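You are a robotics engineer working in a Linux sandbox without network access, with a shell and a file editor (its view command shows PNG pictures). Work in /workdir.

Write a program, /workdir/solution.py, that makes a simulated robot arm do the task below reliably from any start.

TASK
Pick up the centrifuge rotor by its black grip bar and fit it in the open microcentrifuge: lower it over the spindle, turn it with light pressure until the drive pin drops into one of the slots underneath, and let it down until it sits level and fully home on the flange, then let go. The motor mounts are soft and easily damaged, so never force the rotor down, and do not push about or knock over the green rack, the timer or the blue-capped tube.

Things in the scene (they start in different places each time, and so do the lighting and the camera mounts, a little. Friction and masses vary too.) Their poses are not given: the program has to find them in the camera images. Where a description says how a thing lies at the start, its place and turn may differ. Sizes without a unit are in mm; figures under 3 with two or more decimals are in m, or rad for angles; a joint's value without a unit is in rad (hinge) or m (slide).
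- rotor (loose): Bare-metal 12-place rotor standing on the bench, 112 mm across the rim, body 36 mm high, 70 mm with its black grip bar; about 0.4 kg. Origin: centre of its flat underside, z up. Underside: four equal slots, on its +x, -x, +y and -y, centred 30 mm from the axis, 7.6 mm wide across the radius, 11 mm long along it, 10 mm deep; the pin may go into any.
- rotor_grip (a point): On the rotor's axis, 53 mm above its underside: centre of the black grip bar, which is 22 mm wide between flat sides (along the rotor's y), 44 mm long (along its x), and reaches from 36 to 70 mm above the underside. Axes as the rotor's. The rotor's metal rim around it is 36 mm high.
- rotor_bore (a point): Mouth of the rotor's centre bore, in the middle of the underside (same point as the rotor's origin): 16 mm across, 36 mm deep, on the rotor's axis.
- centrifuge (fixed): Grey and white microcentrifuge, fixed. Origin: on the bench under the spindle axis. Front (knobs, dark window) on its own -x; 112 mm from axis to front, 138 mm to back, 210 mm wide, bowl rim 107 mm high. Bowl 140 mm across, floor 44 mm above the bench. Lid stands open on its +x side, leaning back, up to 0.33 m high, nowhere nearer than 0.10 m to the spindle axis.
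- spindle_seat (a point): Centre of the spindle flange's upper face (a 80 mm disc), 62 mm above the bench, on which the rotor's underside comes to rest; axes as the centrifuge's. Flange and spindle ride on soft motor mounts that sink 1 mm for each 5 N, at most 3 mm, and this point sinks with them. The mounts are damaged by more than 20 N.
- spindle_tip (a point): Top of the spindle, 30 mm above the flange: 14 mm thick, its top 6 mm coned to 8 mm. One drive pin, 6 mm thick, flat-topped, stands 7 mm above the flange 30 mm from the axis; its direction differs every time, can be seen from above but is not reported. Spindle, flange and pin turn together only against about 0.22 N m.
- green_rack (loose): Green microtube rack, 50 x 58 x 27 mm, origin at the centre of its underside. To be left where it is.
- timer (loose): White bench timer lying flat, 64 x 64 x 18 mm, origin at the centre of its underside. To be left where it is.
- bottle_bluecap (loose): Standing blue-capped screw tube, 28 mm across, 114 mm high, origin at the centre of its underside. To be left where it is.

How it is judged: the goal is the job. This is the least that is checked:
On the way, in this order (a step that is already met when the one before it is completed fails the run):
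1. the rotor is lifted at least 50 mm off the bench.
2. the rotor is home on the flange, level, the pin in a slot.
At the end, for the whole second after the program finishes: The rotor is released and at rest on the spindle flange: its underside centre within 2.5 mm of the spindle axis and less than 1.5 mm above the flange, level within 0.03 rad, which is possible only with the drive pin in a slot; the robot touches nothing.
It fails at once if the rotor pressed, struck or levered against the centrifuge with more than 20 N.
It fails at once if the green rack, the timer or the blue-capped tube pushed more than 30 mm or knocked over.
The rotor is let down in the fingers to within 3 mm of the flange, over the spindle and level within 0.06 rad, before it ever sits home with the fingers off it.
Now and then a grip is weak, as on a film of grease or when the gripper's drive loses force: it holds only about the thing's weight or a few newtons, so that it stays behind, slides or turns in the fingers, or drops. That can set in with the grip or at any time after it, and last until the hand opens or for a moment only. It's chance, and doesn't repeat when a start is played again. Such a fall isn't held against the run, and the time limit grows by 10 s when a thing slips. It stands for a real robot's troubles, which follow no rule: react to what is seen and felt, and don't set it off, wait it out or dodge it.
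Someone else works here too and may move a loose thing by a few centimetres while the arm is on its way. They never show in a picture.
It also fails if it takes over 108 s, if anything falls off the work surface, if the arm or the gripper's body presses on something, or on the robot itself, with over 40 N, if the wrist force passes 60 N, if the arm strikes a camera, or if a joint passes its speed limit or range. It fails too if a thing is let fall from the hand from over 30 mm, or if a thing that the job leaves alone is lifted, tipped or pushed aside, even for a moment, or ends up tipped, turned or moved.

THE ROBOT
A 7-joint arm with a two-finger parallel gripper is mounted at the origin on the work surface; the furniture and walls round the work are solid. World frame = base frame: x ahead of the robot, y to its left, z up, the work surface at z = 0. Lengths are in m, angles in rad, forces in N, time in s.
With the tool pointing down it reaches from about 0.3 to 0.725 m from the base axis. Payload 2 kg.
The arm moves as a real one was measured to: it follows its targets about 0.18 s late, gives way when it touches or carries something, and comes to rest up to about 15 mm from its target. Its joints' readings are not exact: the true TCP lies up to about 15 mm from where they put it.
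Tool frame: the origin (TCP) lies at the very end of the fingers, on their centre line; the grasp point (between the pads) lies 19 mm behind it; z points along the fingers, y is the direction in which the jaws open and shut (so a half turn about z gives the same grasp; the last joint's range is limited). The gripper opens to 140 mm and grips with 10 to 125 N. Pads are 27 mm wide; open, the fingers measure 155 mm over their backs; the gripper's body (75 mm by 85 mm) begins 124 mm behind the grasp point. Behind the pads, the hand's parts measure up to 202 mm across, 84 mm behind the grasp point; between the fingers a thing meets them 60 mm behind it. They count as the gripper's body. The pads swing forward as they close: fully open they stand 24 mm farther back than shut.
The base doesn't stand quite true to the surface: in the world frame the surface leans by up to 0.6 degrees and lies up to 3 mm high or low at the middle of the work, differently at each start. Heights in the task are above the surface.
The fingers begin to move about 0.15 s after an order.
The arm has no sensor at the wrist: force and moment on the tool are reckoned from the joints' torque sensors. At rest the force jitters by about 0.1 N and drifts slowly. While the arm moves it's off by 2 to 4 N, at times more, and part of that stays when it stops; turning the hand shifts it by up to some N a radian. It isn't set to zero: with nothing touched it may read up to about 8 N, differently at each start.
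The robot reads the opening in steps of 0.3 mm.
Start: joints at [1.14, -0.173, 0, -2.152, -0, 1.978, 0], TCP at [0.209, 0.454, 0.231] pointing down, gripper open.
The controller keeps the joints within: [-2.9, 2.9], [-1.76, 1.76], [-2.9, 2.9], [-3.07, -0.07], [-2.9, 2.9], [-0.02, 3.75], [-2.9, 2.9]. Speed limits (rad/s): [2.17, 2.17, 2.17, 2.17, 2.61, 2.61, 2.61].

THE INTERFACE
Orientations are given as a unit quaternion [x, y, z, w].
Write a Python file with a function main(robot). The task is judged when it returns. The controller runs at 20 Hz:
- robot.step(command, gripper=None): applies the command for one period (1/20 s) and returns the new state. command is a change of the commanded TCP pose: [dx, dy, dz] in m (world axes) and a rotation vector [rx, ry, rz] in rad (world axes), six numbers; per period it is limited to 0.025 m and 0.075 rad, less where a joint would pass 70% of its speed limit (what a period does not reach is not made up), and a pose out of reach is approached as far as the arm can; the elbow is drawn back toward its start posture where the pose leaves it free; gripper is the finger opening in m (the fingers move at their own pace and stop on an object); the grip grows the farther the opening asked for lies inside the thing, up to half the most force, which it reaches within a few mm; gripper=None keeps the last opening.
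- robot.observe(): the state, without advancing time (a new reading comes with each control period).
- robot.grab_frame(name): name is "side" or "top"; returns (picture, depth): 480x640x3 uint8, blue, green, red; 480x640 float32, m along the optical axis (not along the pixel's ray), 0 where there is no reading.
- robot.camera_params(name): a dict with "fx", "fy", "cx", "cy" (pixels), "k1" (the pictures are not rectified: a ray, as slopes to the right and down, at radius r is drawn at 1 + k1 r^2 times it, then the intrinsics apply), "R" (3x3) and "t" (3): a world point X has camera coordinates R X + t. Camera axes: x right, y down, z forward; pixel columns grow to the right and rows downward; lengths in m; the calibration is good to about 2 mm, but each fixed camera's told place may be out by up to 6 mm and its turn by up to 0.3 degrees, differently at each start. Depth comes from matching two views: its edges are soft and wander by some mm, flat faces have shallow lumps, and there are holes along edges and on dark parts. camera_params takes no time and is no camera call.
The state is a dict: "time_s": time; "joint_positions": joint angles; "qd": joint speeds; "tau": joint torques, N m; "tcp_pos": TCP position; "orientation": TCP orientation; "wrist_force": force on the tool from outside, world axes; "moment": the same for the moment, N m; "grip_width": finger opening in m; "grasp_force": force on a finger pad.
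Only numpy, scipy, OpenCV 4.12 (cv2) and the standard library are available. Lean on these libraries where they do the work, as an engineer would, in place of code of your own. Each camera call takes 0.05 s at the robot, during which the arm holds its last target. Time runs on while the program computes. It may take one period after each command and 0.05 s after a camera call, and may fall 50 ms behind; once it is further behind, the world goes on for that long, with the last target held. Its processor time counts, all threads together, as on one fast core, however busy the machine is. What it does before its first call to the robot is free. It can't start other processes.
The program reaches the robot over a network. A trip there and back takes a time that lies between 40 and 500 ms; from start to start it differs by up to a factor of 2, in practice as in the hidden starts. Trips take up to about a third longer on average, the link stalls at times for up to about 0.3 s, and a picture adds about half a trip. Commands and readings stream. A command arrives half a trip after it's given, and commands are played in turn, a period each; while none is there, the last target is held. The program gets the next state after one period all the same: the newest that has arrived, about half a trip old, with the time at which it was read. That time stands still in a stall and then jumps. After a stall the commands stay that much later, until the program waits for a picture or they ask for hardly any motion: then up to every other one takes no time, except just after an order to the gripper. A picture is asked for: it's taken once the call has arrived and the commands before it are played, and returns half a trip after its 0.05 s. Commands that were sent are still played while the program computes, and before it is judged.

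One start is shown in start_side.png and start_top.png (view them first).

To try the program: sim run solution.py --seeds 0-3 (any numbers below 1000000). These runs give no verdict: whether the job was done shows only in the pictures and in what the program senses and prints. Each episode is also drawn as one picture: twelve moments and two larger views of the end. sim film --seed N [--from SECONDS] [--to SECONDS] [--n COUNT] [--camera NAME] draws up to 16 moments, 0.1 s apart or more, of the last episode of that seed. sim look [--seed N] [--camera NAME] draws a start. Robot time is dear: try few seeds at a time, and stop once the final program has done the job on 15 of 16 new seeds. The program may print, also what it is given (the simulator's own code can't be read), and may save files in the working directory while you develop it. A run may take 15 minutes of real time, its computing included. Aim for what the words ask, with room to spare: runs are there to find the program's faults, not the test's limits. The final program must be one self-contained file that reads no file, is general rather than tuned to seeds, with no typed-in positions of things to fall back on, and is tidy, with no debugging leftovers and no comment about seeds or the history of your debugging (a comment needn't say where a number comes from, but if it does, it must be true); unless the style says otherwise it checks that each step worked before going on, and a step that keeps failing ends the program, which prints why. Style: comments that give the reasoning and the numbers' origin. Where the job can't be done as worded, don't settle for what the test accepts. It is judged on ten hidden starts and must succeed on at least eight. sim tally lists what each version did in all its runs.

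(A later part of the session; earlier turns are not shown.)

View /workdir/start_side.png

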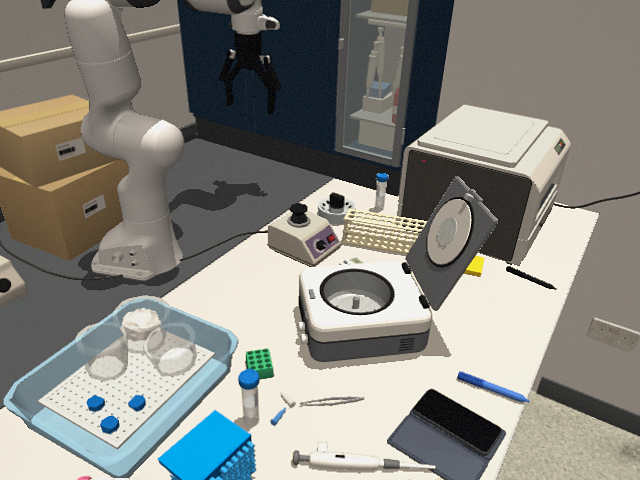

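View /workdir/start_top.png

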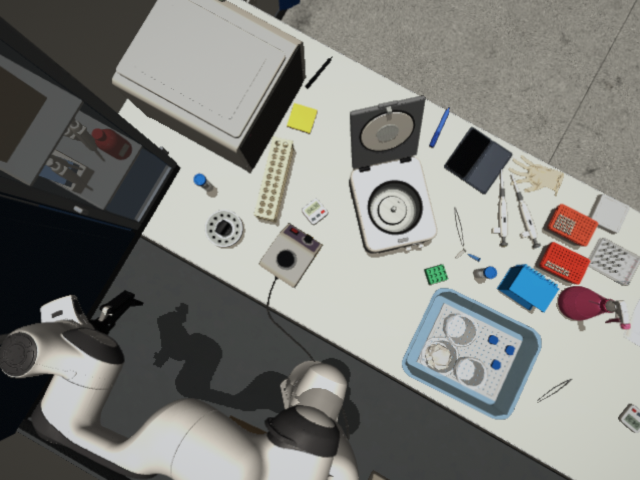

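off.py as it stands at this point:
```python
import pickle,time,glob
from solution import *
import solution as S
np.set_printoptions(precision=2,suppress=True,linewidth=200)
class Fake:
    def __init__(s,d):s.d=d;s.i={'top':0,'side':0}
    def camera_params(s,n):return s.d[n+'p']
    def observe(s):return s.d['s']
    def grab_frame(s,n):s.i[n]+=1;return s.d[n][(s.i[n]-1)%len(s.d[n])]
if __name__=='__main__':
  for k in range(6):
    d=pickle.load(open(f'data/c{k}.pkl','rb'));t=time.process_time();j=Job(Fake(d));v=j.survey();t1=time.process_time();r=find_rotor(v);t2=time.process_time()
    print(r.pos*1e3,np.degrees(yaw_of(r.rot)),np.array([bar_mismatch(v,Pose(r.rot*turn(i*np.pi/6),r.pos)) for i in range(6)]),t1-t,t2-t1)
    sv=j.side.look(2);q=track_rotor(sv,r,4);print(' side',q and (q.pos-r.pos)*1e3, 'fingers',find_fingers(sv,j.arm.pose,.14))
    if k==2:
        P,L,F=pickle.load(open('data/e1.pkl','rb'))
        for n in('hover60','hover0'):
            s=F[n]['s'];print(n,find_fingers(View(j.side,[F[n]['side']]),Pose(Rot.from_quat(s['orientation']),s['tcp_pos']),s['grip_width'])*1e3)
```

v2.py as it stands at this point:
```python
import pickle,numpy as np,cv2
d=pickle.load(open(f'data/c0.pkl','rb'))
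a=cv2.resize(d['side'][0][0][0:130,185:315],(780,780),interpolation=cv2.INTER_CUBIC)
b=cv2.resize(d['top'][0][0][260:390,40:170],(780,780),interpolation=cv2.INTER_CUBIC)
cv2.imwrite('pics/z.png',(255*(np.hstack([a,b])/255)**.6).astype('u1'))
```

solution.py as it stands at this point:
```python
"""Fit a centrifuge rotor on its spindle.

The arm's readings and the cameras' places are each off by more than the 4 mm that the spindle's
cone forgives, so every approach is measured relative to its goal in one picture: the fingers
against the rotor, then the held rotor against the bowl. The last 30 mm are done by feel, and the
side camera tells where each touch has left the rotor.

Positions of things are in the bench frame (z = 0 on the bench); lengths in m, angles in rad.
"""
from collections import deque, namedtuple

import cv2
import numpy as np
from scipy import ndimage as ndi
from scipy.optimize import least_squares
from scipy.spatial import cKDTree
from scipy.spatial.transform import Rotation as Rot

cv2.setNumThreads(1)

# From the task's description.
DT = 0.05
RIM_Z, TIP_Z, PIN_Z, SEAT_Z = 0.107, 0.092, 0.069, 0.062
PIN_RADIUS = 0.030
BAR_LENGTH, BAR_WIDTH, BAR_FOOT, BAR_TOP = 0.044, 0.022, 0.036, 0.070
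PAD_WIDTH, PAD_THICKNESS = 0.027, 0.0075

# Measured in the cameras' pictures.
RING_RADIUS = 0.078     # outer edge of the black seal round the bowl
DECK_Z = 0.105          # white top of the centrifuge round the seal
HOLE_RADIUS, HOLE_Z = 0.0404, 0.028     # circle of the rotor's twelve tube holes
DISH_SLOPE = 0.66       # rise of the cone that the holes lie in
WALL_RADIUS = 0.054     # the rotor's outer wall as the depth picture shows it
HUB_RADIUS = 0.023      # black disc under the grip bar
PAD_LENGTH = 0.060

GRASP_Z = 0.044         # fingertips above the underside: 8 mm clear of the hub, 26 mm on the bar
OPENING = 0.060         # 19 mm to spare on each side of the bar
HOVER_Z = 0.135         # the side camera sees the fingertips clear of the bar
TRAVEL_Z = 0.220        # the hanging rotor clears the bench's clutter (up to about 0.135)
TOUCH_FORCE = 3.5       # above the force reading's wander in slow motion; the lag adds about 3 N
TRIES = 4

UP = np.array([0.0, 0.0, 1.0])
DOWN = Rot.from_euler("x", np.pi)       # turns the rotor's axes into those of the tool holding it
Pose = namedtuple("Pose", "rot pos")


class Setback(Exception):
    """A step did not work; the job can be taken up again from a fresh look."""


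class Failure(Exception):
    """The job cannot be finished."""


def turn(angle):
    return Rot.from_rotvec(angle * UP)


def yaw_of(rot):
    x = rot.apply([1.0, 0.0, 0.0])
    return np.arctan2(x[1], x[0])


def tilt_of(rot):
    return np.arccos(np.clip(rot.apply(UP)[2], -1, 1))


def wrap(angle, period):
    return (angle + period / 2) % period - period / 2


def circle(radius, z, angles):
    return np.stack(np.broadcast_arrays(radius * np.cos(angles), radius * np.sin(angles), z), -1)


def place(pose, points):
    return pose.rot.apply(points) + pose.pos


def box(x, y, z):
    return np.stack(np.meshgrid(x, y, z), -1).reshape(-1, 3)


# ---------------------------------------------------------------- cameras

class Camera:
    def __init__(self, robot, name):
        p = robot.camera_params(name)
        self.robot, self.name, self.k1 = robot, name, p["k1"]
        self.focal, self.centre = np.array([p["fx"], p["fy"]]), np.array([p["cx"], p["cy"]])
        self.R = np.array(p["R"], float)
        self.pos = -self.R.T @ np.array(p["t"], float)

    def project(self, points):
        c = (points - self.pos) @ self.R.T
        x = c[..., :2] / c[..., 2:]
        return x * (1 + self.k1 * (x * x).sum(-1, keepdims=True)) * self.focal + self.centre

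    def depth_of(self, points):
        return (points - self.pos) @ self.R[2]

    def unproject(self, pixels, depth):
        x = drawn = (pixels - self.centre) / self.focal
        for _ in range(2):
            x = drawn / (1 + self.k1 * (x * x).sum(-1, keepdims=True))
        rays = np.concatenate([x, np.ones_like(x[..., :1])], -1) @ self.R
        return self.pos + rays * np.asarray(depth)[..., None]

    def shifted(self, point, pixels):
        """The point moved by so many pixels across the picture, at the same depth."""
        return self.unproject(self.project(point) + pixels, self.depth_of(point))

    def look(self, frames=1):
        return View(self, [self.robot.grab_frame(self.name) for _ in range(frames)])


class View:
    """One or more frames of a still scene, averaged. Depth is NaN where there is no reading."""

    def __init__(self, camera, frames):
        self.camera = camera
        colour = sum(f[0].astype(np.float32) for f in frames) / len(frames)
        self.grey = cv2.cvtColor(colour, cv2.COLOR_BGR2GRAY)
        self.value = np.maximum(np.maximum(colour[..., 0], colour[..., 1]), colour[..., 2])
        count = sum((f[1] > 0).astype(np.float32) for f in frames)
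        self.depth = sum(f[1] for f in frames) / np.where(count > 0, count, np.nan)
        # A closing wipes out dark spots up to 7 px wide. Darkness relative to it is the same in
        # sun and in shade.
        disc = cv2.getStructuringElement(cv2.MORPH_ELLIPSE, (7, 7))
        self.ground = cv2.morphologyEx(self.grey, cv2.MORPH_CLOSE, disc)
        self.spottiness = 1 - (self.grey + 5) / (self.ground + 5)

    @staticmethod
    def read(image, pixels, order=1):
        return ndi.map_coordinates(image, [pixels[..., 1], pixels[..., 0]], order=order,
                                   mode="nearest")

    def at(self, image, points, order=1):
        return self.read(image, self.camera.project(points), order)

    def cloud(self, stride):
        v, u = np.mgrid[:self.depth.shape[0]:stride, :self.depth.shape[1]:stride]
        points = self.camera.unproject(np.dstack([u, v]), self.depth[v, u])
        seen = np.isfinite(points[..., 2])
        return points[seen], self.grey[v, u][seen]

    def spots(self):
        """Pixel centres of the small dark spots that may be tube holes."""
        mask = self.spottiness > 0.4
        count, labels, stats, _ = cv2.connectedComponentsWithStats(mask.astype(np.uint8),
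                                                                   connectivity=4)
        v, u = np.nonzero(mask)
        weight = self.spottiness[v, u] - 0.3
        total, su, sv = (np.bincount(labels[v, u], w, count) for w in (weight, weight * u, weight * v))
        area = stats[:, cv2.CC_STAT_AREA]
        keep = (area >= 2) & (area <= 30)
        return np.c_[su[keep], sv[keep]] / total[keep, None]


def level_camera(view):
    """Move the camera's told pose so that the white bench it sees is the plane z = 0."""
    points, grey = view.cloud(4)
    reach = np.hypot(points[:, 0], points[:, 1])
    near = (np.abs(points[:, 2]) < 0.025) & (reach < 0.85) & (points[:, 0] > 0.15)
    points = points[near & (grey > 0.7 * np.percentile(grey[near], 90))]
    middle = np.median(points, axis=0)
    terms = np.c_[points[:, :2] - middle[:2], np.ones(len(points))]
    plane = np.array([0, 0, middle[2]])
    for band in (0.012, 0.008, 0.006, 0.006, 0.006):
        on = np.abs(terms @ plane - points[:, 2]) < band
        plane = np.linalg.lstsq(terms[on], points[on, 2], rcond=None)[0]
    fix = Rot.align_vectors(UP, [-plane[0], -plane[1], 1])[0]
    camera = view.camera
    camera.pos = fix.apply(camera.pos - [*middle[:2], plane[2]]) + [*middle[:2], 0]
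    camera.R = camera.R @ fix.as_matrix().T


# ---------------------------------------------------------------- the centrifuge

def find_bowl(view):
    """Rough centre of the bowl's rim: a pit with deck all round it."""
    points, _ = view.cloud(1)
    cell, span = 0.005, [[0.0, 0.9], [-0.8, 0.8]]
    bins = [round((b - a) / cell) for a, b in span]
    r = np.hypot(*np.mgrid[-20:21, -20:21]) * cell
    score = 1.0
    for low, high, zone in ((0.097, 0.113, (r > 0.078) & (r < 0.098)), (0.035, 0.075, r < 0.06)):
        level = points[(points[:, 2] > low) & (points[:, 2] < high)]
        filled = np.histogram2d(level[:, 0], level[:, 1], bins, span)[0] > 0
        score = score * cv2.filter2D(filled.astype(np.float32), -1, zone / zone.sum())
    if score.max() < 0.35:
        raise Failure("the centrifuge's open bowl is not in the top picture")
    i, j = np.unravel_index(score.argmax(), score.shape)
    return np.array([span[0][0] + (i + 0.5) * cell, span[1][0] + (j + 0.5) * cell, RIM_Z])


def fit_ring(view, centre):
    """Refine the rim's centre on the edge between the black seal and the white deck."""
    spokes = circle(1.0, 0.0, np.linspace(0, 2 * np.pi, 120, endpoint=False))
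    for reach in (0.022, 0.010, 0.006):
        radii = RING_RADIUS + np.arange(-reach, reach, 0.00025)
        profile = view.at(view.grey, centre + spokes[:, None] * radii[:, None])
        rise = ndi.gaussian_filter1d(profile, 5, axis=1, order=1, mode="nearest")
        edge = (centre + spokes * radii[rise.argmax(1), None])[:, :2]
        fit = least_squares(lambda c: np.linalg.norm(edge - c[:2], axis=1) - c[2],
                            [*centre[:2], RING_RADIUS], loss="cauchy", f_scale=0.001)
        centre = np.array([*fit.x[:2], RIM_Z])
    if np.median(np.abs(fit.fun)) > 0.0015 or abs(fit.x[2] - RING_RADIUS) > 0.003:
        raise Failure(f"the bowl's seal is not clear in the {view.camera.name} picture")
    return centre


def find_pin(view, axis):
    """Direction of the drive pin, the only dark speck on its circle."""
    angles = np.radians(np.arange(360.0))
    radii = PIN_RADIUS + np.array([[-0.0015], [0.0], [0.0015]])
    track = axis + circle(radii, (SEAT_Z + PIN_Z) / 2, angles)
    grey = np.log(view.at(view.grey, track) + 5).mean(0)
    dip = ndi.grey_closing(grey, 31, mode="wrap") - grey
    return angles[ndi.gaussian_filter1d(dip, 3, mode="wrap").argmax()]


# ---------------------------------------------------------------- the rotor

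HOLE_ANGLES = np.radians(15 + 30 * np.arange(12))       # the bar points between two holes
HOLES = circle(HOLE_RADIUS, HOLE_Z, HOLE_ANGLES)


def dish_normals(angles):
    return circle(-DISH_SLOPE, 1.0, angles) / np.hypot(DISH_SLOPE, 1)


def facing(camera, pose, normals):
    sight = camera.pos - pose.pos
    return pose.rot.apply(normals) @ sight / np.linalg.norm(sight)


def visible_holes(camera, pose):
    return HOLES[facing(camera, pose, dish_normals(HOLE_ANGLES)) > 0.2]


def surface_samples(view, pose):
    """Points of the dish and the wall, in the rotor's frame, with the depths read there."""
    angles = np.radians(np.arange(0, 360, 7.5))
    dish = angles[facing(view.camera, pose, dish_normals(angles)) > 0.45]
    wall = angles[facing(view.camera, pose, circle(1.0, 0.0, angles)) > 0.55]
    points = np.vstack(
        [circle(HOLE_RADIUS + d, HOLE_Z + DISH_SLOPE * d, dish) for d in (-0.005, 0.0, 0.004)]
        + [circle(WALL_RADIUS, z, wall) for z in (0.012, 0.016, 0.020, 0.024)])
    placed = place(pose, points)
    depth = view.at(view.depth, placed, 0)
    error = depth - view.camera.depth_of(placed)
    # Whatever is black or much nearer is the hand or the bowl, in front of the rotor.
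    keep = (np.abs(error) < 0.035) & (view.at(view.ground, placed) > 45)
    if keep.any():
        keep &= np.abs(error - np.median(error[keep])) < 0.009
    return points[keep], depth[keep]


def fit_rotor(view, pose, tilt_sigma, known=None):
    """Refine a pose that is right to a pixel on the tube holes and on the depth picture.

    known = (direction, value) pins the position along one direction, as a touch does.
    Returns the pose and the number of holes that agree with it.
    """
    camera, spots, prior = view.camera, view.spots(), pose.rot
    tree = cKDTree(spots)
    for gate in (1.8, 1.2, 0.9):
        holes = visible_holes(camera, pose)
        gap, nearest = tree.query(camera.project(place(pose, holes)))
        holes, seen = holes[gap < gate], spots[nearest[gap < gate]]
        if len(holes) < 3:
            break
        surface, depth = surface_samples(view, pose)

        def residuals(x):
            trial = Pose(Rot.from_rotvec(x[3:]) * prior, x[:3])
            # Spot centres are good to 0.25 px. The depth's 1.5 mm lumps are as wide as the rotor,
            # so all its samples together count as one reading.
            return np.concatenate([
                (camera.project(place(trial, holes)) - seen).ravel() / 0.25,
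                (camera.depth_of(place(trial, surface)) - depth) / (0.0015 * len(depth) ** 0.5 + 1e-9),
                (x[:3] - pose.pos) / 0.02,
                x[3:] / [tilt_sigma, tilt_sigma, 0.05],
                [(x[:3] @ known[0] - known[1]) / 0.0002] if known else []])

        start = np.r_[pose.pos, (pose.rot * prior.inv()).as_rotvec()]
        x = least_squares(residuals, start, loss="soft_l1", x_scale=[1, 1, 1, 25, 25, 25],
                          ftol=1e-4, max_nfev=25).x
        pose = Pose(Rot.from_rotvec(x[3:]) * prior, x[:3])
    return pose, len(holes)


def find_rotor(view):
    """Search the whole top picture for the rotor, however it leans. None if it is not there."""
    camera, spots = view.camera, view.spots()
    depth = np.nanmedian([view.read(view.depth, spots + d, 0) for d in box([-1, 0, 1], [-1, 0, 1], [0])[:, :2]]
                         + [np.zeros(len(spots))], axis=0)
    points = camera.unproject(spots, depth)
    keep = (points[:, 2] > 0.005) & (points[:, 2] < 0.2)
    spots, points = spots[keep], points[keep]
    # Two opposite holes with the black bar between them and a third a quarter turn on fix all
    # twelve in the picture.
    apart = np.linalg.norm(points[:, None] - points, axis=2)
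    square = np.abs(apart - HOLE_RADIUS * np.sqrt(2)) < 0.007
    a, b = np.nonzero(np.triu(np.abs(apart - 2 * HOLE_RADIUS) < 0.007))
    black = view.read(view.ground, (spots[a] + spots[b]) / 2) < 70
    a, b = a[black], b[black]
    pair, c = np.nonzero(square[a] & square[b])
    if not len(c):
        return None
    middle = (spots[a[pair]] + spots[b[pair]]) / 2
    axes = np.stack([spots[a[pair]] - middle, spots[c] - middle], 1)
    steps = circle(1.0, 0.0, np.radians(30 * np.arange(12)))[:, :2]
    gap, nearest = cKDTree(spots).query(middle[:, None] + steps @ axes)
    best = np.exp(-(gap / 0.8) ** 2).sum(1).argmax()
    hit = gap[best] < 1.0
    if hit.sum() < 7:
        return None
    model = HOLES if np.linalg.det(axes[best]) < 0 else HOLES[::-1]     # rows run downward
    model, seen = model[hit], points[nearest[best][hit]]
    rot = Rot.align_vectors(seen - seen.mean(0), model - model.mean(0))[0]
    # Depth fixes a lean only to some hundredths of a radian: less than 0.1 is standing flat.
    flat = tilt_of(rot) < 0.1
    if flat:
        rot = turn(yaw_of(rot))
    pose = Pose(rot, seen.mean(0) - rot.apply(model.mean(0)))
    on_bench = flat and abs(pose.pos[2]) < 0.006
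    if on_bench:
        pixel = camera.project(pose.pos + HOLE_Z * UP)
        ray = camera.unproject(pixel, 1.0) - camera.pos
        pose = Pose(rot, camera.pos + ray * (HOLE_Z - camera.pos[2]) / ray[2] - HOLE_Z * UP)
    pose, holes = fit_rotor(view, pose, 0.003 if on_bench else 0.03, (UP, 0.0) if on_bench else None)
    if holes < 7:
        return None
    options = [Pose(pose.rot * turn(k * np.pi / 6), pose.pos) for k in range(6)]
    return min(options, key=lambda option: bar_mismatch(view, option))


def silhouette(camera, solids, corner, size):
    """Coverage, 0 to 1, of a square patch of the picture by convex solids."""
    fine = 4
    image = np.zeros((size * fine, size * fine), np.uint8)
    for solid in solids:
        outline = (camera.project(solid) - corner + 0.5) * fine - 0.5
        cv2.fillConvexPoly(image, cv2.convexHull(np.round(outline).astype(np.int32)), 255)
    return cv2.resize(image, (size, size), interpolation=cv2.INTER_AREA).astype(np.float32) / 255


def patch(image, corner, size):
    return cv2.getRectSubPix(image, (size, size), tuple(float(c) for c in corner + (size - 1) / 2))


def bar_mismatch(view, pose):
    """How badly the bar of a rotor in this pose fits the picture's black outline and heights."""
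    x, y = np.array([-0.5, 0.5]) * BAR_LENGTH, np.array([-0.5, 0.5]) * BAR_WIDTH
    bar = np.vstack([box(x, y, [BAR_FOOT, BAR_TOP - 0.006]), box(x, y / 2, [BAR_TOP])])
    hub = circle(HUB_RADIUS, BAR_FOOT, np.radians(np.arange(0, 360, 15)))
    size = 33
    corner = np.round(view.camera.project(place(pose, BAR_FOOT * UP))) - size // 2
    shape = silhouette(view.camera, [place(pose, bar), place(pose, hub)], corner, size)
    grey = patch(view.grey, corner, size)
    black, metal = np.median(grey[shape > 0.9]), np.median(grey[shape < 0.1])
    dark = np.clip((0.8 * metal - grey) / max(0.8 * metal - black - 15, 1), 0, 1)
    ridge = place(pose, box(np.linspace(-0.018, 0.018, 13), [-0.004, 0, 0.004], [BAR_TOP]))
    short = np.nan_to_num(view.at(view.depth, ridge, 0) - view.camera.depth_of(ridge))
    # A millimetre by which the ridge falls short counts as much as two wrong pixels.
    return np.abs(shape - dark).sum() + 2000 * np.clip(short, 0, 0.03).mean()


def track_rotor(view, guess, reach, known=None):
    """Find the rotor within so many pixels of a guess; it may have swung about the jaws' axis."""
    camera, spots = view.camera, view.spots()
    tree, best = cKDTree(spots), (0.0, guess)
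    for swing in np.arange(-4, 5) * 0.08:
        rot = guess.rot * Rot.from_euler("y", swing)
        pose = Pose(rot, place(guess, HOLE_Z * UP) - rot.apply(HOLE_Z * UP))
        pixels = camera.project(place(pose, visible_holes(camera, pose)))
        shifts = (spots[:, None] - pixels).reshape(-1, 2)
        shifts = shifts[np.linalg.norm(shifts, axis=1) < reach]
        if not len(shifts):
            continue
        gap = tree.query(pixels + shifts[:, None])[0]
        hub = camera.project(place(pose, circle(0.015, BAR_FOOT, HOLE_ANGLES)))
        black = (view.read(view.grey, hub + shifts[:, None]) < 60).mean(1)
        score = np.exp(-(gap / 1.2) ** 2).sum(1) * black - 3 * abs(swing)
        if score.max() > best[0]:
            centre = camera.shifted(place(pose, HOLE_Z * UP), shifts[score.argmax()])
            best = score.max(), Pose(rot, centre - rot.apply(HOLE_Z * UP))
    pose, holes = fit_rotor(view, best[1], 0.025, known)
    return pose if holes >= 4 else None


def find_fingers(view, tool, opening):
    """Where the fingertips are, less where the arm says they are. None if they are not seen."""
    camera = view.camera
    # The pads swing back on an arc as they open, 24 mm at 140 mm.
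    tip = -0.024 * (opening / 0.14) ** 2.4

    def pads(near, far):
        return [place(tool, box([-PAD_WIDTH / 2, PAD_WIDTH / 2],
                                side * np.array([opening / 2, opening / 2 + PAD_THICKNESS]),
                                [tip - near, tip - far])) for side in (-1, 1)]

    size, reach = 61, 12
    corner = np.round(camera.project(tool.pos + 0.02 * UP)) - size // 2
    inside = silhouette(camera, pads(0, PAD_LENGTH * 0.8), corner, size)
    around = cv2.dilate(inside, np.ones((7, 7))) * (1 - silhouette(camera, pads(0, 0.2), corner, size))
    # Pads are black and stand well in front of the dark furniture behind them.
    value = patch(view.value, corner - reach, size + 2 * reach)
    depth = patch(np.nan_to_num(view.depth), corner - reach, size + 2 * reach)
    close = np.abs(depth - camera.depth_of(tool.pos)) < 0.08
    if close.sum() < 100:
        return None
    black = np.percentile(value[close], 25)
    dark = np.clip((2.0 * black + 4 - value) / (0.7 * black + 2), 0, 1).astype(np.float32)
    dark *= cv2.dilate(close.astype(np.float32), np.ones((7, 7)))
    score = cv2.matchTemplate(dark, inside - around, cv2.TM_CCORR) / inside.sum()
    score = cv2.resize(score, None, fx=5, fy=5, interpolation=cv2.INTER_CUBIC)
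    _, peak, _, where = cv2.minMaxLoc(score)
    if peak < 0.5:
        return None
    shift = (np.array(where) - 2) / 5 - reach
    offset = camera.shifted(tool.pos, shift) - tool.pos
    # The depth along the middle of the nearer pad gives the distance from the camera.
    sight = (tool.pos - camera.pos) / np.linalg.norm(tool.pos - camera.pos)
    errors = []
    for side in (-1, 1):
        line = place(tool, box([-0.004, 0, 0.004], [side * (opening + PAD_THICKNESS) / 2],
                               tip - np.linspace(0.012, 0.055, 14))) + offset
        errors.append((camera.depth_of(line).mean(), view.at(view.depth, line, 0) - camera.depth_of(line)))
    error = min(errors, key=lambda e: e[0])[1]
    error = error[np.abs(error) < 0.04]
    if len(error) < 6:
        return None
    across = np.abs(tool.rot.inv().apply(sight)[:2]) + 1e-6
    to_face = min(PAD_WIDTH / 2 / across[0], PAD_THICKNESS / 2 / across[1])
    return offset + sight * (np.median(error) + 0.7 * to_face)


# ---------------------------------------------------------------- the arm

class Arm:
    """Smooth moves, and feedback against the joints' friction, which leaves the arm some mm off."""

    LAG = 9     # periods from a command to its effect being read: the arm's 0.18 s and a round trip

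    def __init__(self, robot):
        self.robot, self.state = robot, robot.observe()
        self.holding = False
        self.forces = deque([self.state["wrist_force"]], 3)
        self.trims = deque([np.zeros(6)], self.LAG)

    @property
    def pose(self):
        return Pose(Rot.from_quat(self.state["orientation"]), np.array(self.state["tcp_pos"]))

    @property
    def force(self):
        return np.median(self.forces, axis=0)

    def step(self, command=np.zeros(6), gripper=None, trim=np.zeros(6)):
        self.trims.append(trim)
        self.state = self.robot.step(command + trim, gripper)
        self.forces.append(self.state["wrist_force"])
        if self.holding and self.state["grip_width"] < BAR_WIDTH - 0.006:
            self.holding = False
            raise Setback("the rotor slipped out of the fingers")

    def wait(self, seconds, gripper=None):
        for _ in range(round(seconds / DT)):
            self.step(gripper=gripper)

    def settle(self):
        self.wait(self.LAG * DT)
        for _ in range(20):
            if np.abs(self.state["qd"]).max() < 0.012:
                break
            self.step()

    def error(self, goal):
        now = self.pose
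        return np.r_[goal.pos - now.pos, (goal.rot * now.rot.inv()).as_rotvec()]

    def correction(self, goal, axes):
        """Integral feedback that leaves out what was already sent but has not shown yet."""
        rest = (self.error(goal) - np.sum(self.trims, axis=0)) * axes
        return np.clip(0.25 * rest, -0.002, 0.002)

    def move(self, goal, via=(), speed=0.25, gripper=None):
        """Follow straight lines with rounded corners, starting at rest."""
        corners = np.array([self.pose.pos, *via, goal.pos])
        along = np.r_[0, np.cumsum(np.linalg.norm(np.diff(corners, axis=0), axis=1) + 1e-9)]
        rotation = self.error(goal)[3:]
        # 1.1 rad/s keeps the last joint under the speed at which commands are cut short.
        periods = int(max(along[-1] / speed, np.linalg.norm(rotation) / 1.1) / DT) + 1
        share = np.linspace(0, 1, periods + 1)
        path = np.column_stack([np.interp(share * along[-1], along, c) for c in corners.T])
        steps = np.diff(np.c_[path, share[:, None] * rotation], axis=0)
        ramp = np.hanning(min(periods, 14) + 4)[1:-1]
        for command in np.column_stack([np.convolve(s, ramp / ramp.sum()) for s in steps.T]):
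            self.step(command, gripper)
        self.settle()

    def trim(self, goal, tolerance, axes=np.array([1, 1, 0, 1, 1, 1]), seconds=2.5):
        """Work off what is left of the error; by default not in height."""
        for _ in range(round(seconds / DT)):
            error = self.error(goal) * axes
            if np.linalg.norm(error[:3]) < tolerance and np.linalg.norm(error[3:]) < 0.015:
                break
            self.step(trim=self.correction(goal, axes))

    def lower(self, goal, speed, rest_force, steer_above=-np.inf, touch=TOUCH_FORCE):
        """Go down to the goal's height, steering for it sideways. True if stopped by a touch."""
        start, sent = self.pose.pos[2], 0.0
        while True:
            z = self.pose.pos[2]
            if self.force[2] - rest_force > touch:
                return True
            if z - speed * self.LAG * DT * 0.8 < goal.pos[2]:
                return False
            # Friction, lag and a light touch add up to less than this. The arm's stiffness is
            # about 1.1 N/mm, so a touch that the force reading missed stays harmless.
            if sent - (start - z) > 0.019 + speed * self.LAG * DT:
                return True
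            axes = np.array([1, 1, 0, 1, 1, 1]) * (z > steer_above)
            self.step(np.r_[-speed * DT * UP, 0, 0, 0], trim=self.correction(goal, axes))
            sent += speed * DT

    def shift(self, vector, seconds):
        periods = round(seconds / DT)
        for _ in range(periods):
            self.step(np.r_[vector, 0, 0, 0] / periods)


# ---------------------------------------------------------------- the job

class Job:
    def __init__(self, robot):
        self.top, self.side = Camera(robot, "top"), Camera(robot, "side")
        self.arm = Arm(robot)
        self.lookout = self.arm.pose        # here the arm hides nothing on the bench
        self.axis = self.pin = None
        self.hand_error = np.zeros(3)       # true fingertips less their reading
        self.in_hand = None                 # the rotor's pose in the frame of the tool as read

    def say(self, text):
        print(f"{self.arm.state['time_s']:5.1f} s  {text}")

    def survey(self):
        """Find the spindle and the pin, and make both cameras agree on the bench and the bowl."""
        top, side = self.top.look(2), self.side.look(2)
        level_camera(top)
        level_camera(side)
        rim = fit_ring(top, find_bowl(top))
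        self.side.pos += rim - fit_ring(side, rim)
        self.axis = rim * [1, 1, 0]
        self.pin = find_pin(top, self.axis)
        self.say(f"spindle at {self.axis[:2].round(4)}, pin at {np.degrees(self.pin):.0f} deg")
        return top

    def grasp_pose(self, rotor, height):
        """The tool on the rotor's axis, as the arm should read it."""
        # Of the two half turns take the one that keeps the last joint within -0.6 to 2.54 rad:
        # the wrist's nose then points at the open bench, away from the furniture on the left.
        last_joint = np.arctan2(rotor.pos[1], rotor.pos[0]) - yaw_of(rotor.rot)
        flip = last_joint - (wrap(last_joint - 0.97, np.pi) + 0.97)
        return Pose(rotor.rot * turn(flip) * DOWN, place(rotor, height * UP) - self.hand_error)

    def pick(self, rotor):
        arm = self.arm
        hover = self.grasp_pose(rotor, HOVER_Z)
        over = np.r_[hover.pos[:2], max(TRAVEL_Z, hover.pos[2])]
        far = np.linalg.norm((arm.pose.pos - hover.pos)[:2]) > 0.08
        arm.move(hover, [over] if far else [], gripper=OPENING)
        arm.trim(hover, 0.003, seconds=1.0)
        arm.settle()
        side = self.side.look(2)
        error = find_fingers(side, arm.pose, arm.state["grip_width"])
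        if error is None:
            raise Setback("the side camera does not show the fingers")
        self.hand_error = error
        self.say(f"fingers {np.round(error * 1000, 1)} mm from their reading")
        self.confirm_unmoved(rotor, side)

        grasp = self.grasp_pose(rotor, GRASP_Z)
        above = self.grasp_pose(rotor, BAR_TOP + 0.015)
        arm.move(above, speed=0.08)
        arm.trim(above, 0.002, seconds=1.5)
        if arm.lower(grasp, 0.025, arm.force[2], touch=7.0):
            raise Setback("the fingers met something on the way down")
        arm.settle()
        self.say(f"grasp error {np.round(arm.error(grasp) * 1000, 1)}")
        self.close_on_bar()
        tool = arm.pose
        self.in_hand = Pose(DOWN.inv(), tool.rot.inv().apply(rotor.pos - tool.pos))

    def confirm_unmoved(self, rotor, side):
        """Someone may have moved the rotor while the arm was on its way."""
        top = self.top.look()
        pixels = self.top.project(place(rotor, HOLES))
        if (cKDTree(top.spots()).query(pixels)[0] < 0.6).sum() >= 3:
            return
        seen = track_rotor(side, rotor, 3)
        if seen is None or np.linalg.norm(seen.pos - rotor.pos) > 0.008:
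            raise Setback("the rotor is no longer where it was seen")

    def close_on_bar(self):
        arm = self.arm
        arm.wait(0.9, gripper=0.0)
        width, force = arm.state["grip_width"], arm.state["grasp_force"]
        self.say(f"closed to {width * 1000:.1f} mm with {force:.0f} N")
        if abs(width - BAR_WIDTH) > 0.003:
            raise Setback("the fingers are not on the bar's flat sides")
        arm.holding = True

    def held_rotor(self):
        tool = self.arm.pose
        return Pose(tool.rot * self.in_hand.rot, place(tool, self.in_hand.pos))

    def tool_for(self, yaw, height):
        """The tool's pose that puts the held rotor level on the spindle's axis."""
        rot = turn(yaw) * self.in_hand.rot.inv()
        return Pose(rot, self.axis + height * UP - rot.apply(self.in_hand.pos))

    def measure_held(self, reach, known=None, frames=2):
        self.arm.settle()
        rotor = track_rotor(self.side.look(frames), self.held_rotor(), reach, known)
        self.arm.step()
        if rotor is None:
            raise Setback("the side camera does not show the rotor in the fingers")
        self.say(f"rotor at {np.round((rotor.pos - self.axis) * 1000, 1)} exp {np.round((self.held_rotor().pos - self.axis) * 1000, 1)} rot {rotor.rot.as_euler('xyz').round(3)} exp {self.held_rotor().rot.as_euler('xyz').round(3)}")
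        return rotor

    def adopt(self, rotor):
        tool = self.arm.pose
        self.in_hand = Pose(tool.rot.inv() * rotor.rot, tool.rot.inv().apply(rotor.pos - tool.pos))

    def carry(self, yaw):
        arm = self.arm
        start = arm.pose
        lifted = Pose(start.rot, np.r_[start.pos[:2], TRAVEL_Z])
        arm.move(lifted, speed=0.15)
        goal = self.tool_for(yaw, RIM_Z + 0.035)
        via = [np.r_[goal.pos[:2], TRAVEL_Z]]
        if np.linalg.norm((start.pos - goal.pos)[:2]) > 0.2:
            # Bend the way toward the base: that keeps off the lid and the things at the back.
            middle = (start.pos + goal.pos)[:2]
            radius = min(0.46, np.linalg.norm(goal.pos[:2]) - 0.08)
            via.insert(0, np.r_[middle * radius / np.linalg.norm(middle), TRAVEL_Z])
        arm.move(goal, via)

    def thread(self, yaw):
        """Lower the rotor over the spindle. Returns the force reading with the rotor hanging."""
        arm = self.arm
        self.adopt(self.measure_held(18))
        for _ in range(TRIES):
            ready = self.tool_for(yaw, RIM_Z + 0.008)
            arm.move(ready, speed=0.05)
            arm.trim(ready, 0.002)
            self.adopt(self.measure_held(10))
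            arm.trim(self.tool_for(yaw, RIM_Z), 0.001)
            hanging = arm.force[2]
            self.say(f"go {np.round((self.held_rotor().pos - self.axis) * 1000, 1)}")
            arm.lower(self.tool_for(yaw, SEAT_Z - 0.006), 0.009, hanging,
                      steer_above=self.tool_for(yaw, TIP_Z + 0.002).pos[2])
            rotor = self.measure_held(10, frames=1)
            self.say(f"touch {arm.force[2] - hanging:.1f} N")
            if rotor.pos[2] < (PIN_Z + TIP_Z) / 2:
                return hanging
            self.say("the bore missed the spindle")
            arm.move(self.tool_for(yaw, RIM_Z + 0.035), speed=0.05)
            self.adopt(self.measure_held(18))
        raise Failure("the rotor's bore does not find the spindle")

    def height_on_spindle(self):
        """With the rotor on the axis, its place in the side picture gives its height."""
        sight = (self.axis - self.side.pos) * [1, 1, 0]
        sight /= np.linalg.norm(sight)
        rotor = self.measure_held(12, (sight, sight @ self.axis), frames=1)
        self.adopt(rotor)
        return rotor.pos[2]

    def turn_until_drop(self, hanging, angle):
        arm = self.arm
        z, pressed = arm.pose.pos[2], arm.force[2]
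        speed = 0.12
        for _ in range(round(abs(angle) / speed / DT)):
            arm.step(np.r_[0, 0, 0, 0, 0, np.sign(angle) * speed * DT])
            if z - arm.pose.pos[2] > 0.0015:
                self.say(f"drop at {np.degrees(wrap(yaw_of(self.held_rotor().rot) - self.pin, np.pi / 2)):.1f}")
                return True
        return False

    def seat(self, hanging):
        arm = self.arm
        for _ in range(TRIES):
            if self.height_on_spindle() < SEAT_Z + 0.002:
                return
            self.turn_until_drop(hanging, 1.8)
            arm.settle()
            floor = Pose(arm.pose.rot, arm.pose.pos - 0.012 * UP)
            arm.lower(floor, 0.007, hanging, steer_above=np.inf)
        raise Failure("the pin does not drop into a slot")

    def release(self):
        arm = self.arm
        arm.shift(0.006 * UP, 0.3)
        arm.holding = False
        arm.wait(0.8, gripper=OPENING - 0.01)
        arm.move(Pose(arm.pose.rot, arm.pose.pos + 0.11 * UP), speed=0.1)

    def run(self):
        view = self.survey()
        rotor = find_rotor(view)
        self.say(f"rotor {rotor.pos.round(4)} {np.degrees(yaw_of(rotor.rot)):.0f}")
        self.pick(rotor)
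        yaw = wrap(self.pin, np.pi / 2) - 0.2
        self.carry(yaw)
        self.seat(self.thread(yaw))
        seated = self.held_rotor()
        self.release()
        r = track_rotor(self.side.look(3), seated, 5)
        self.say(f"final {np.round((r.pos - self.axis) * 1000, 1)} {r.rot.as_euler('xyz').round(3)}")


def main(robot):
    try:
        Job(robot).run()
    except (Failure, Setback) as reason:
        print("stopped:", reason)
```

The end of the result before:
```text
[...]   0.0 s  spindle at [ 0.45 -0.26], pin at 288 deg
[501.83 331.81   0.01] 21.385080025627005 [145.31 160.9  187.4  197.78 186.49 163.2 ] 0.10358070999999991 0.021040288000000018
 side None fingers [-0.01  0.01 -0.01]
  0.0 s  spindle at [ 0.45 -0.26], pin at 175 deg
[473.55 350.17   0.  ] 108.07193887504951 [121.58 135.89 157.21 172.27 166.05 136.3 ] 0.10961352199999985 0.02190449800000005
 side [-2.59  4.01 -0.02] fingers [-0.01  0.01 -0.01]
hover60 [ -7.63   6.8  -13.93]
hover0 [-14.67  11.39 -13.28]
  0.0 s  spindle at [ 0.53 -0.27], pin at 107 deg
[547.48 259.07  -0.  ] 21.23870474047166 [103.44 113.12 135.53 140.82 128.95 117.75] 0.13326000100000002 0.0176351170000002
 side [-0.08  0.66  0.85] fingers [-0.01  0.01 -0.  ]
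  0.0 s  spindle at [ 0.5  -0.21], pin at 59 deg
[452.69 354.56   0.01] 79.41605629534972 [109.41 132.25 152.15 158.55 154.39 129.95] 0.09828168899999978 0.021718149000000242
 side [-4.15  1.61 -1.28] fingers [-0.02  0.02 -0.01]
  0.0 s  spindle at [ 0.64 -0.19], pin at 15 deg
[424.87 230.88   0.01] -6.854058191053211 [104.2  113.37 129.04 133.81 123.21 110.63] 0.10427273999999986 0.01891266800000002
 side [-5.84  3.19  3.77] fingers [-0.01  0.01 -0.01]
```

```bash
cd /workdir; cat > v.py <<'E'
from off import *
d=pickle.load(open(f'data/c2.pkl','rb'));j=Job(Fake(d));v=j.survey()
P,L,F=pickle.load(open('data/e1.pkl','rb'))
o=[]
for n in('start','hover60','hover0'):
    s=F[n]['s'];v=View(j.side,[F[n]['side']]);tool=Pose(Rot.from_quat(s['orientation']),s['tcp_pos']);w=s['grip_width']
    e=find_fingers(v,tool,w);print(e*1e3)
    c=np.round(j.side.project(tool.pos+.04*UP)).astype(int)-35
    cut=lambda a:cv2.resize(a[c[1]:c[1]+70,c[0]:c[0]+70],(630,630),interpolation=0)
    a=cv2.cvtColor(cut((v.value*4).clip(0,255).astype('u1')),8)
    dd=v.depth-j.side.depth_of(tool.pos+.03*UP);b=cv2.applyColorMap(cut((np.nan_to_num(dd)/.12*255+128).clip(0,255).astype('u1')),cv2.COLORMAP_TURBO);b[cut(np.isnan(dd).astype('u1'))>0]=0
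    tip=-.024*(w/.14)**2.4
    for sd in(-1,1):
        q=place(tool,box([-.0135,.0135],sd*np.array([w/2,w/2+.0075]),[tip,tip-.06]))+e
        h=cv2.convexHull(((j.side.project(q)-c+.5)*9).astype('i4'))
        for im in(a,b):cv2.polylines(im,[h],True,(255,0,255))
    o.append(np.vstack([a,b]))
cv2.imwrite('pics/z.png',np.hstack(o))
E
python3 v.py
```

View /workdir/pics/z.png

```text
  0.0 s  spindle at [ 0.45 -0.26], pin at 175 deg
[-8.36  8.85 -8.08]
[ -7.63   6.8  -13.93]
[-14.67  11.39 -13.28]
```

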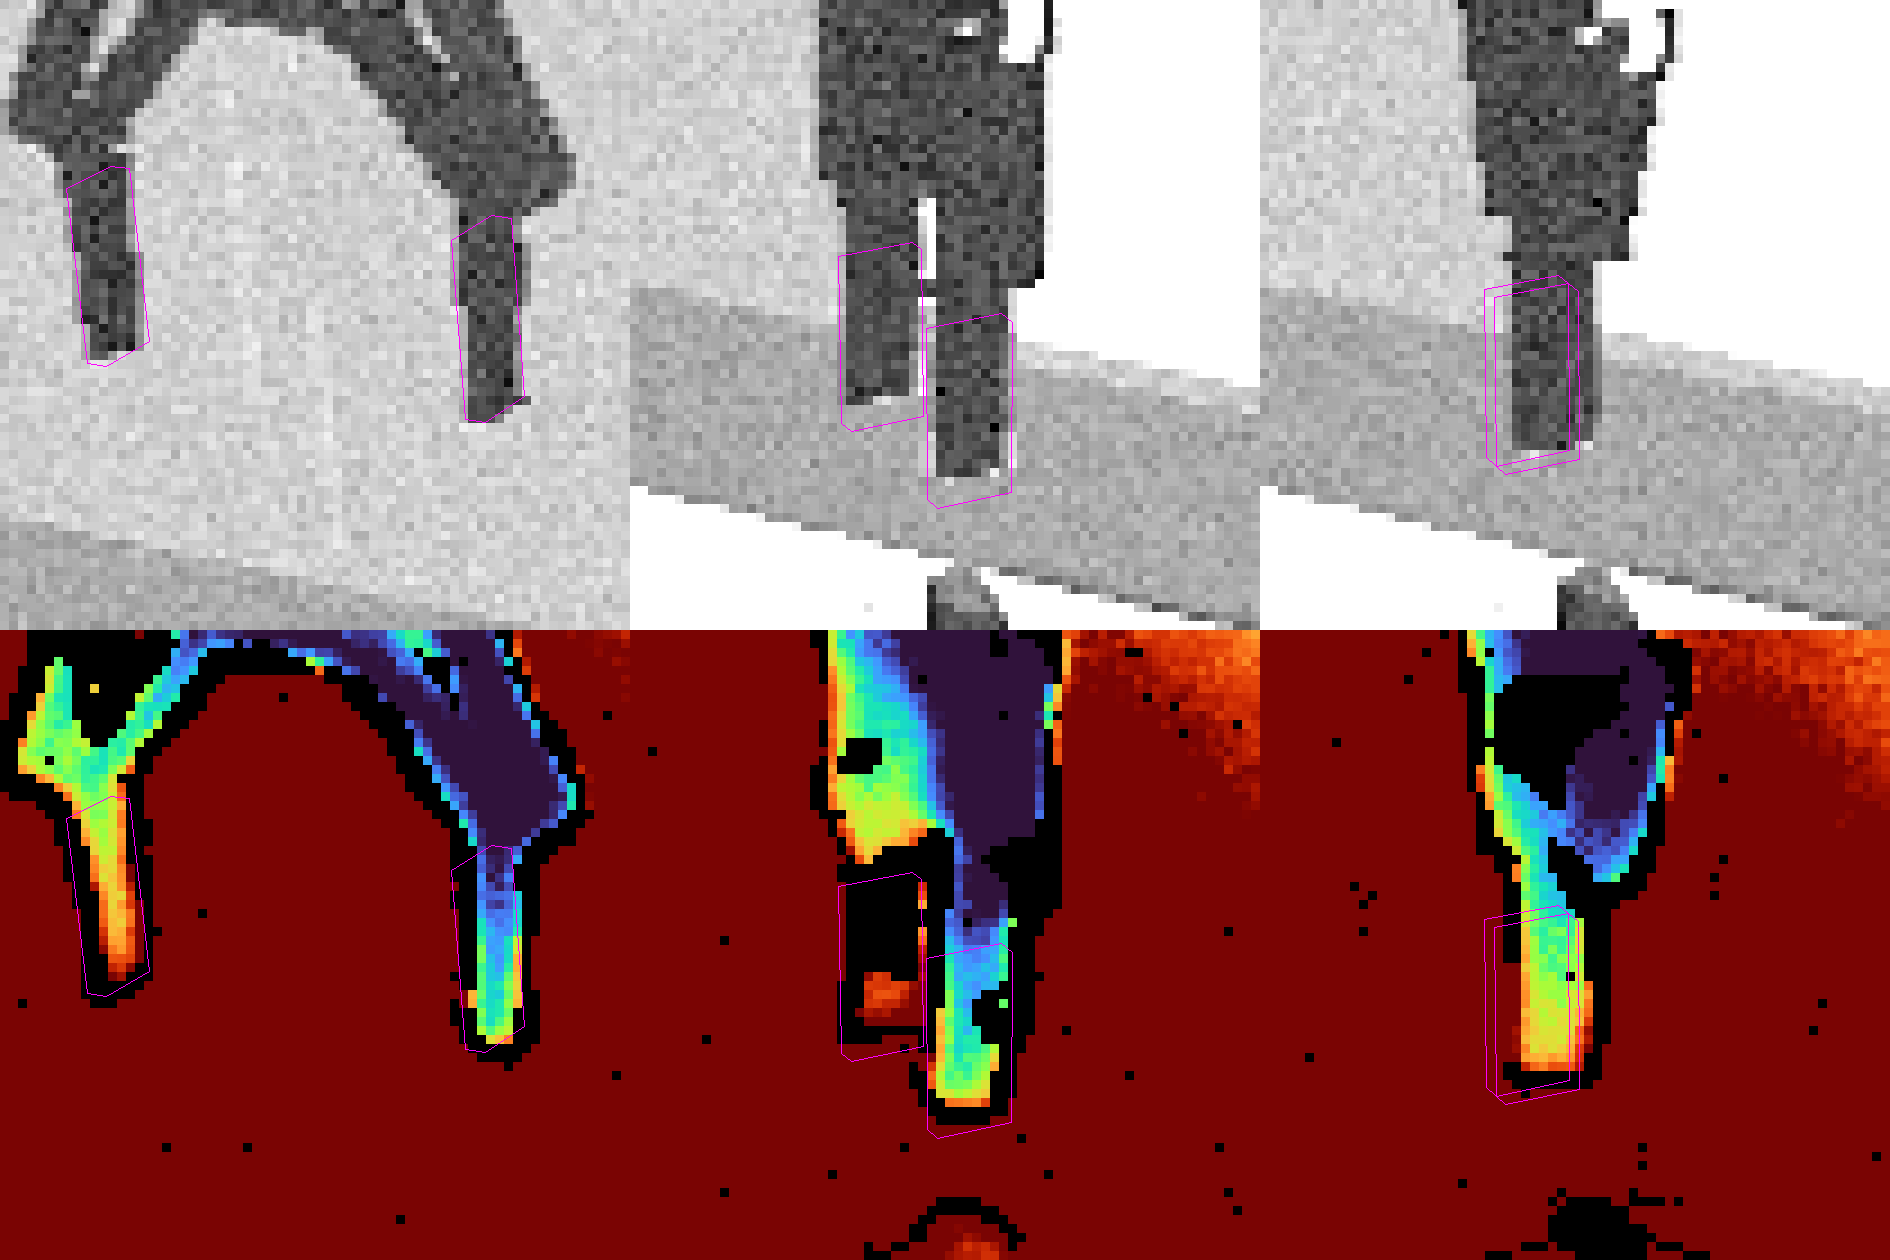

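```bash
cd /workdir; python3 - <<'E'
s=open('solution.py').read()
a=s.index("    # Pads are black and stand");b=s.index("    score = cv2.matchTemplate")
s=s[:a]+'''    # The darkest furniture behind the pads is still twice as bright as they are.
    value = patch(view.value, corner - reach, size + 2 * reach)
    black = np.percentile(cv2.blur(value, (5, 5)), 3)
    dark = np.clip((1.9 * black - value) / (0.6 * black), 0, 1).astype(np.float32)
'''+s[b:]
s=s.replace("sight * (np.median(error) + 0.7 * to_face)","sight * (np.percentile(error, 25) + 0.7 * to_face)")
s=s.replace("box([-PAD_WIDTH / 2, PAD_WIDTH / 2],","box([-0.012, 0.012],")
open('solution.py','w').write(s)
E
python3 v.py; sed -i 's/find_fingers(sv,j.arm.pose,.14))/1e3*find_fingers(sv,j.arm.pose,.14))/' off.py; python3 off.py | grep -v '^\['
```

View /workdir/pics/z.png

```text
  0.0 s  spindle at [ 0.45 -0.26], pin at 175 deg
[-7.59  3.23 -6.06]
[-7.11  1.96 -1.39]
[-7.7   2.48 -1.62]
  0.0 s  spindle at [ 0.54 -0.29], pin at 182 deg
 side [ 0.96  2.47 -1.08] fingers [-5.32  3.57 -0.14]
  0.0 s  spindle at [ 0.45 -0.26], pin at 288 deg
 side None fingers [-6.91  3.6  -3.77]
  0.0 s  spindle at [ 0.45 -0.26], pin at 175 deg
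 side [-2.59  4.01 -0.02] fingers [-8.27  8.14 -7.82]
hover60 [-7.11  1.96 -1.39]
hover0 [-7.7   2.48 -1.62]
  0.0 s  spindle at [ 0.53 -0.27], pin at 107 deg
 side [-0.08  0.66  0.85] fingers [-13.38   4.4   -2.22]
  0.0 s  spindle at [ 0.5  -0.21], pin at 59 deg
 side [-4.15  1.61 -1.28] fingers [-19.16   0.39  -6.9 ]
  0.0 s  spindle at [ 0.64 -0.19], pin at 15 deg
 side [-5.84  3.19  3.77] fingers [-12.55   7.5   -5.76]
```

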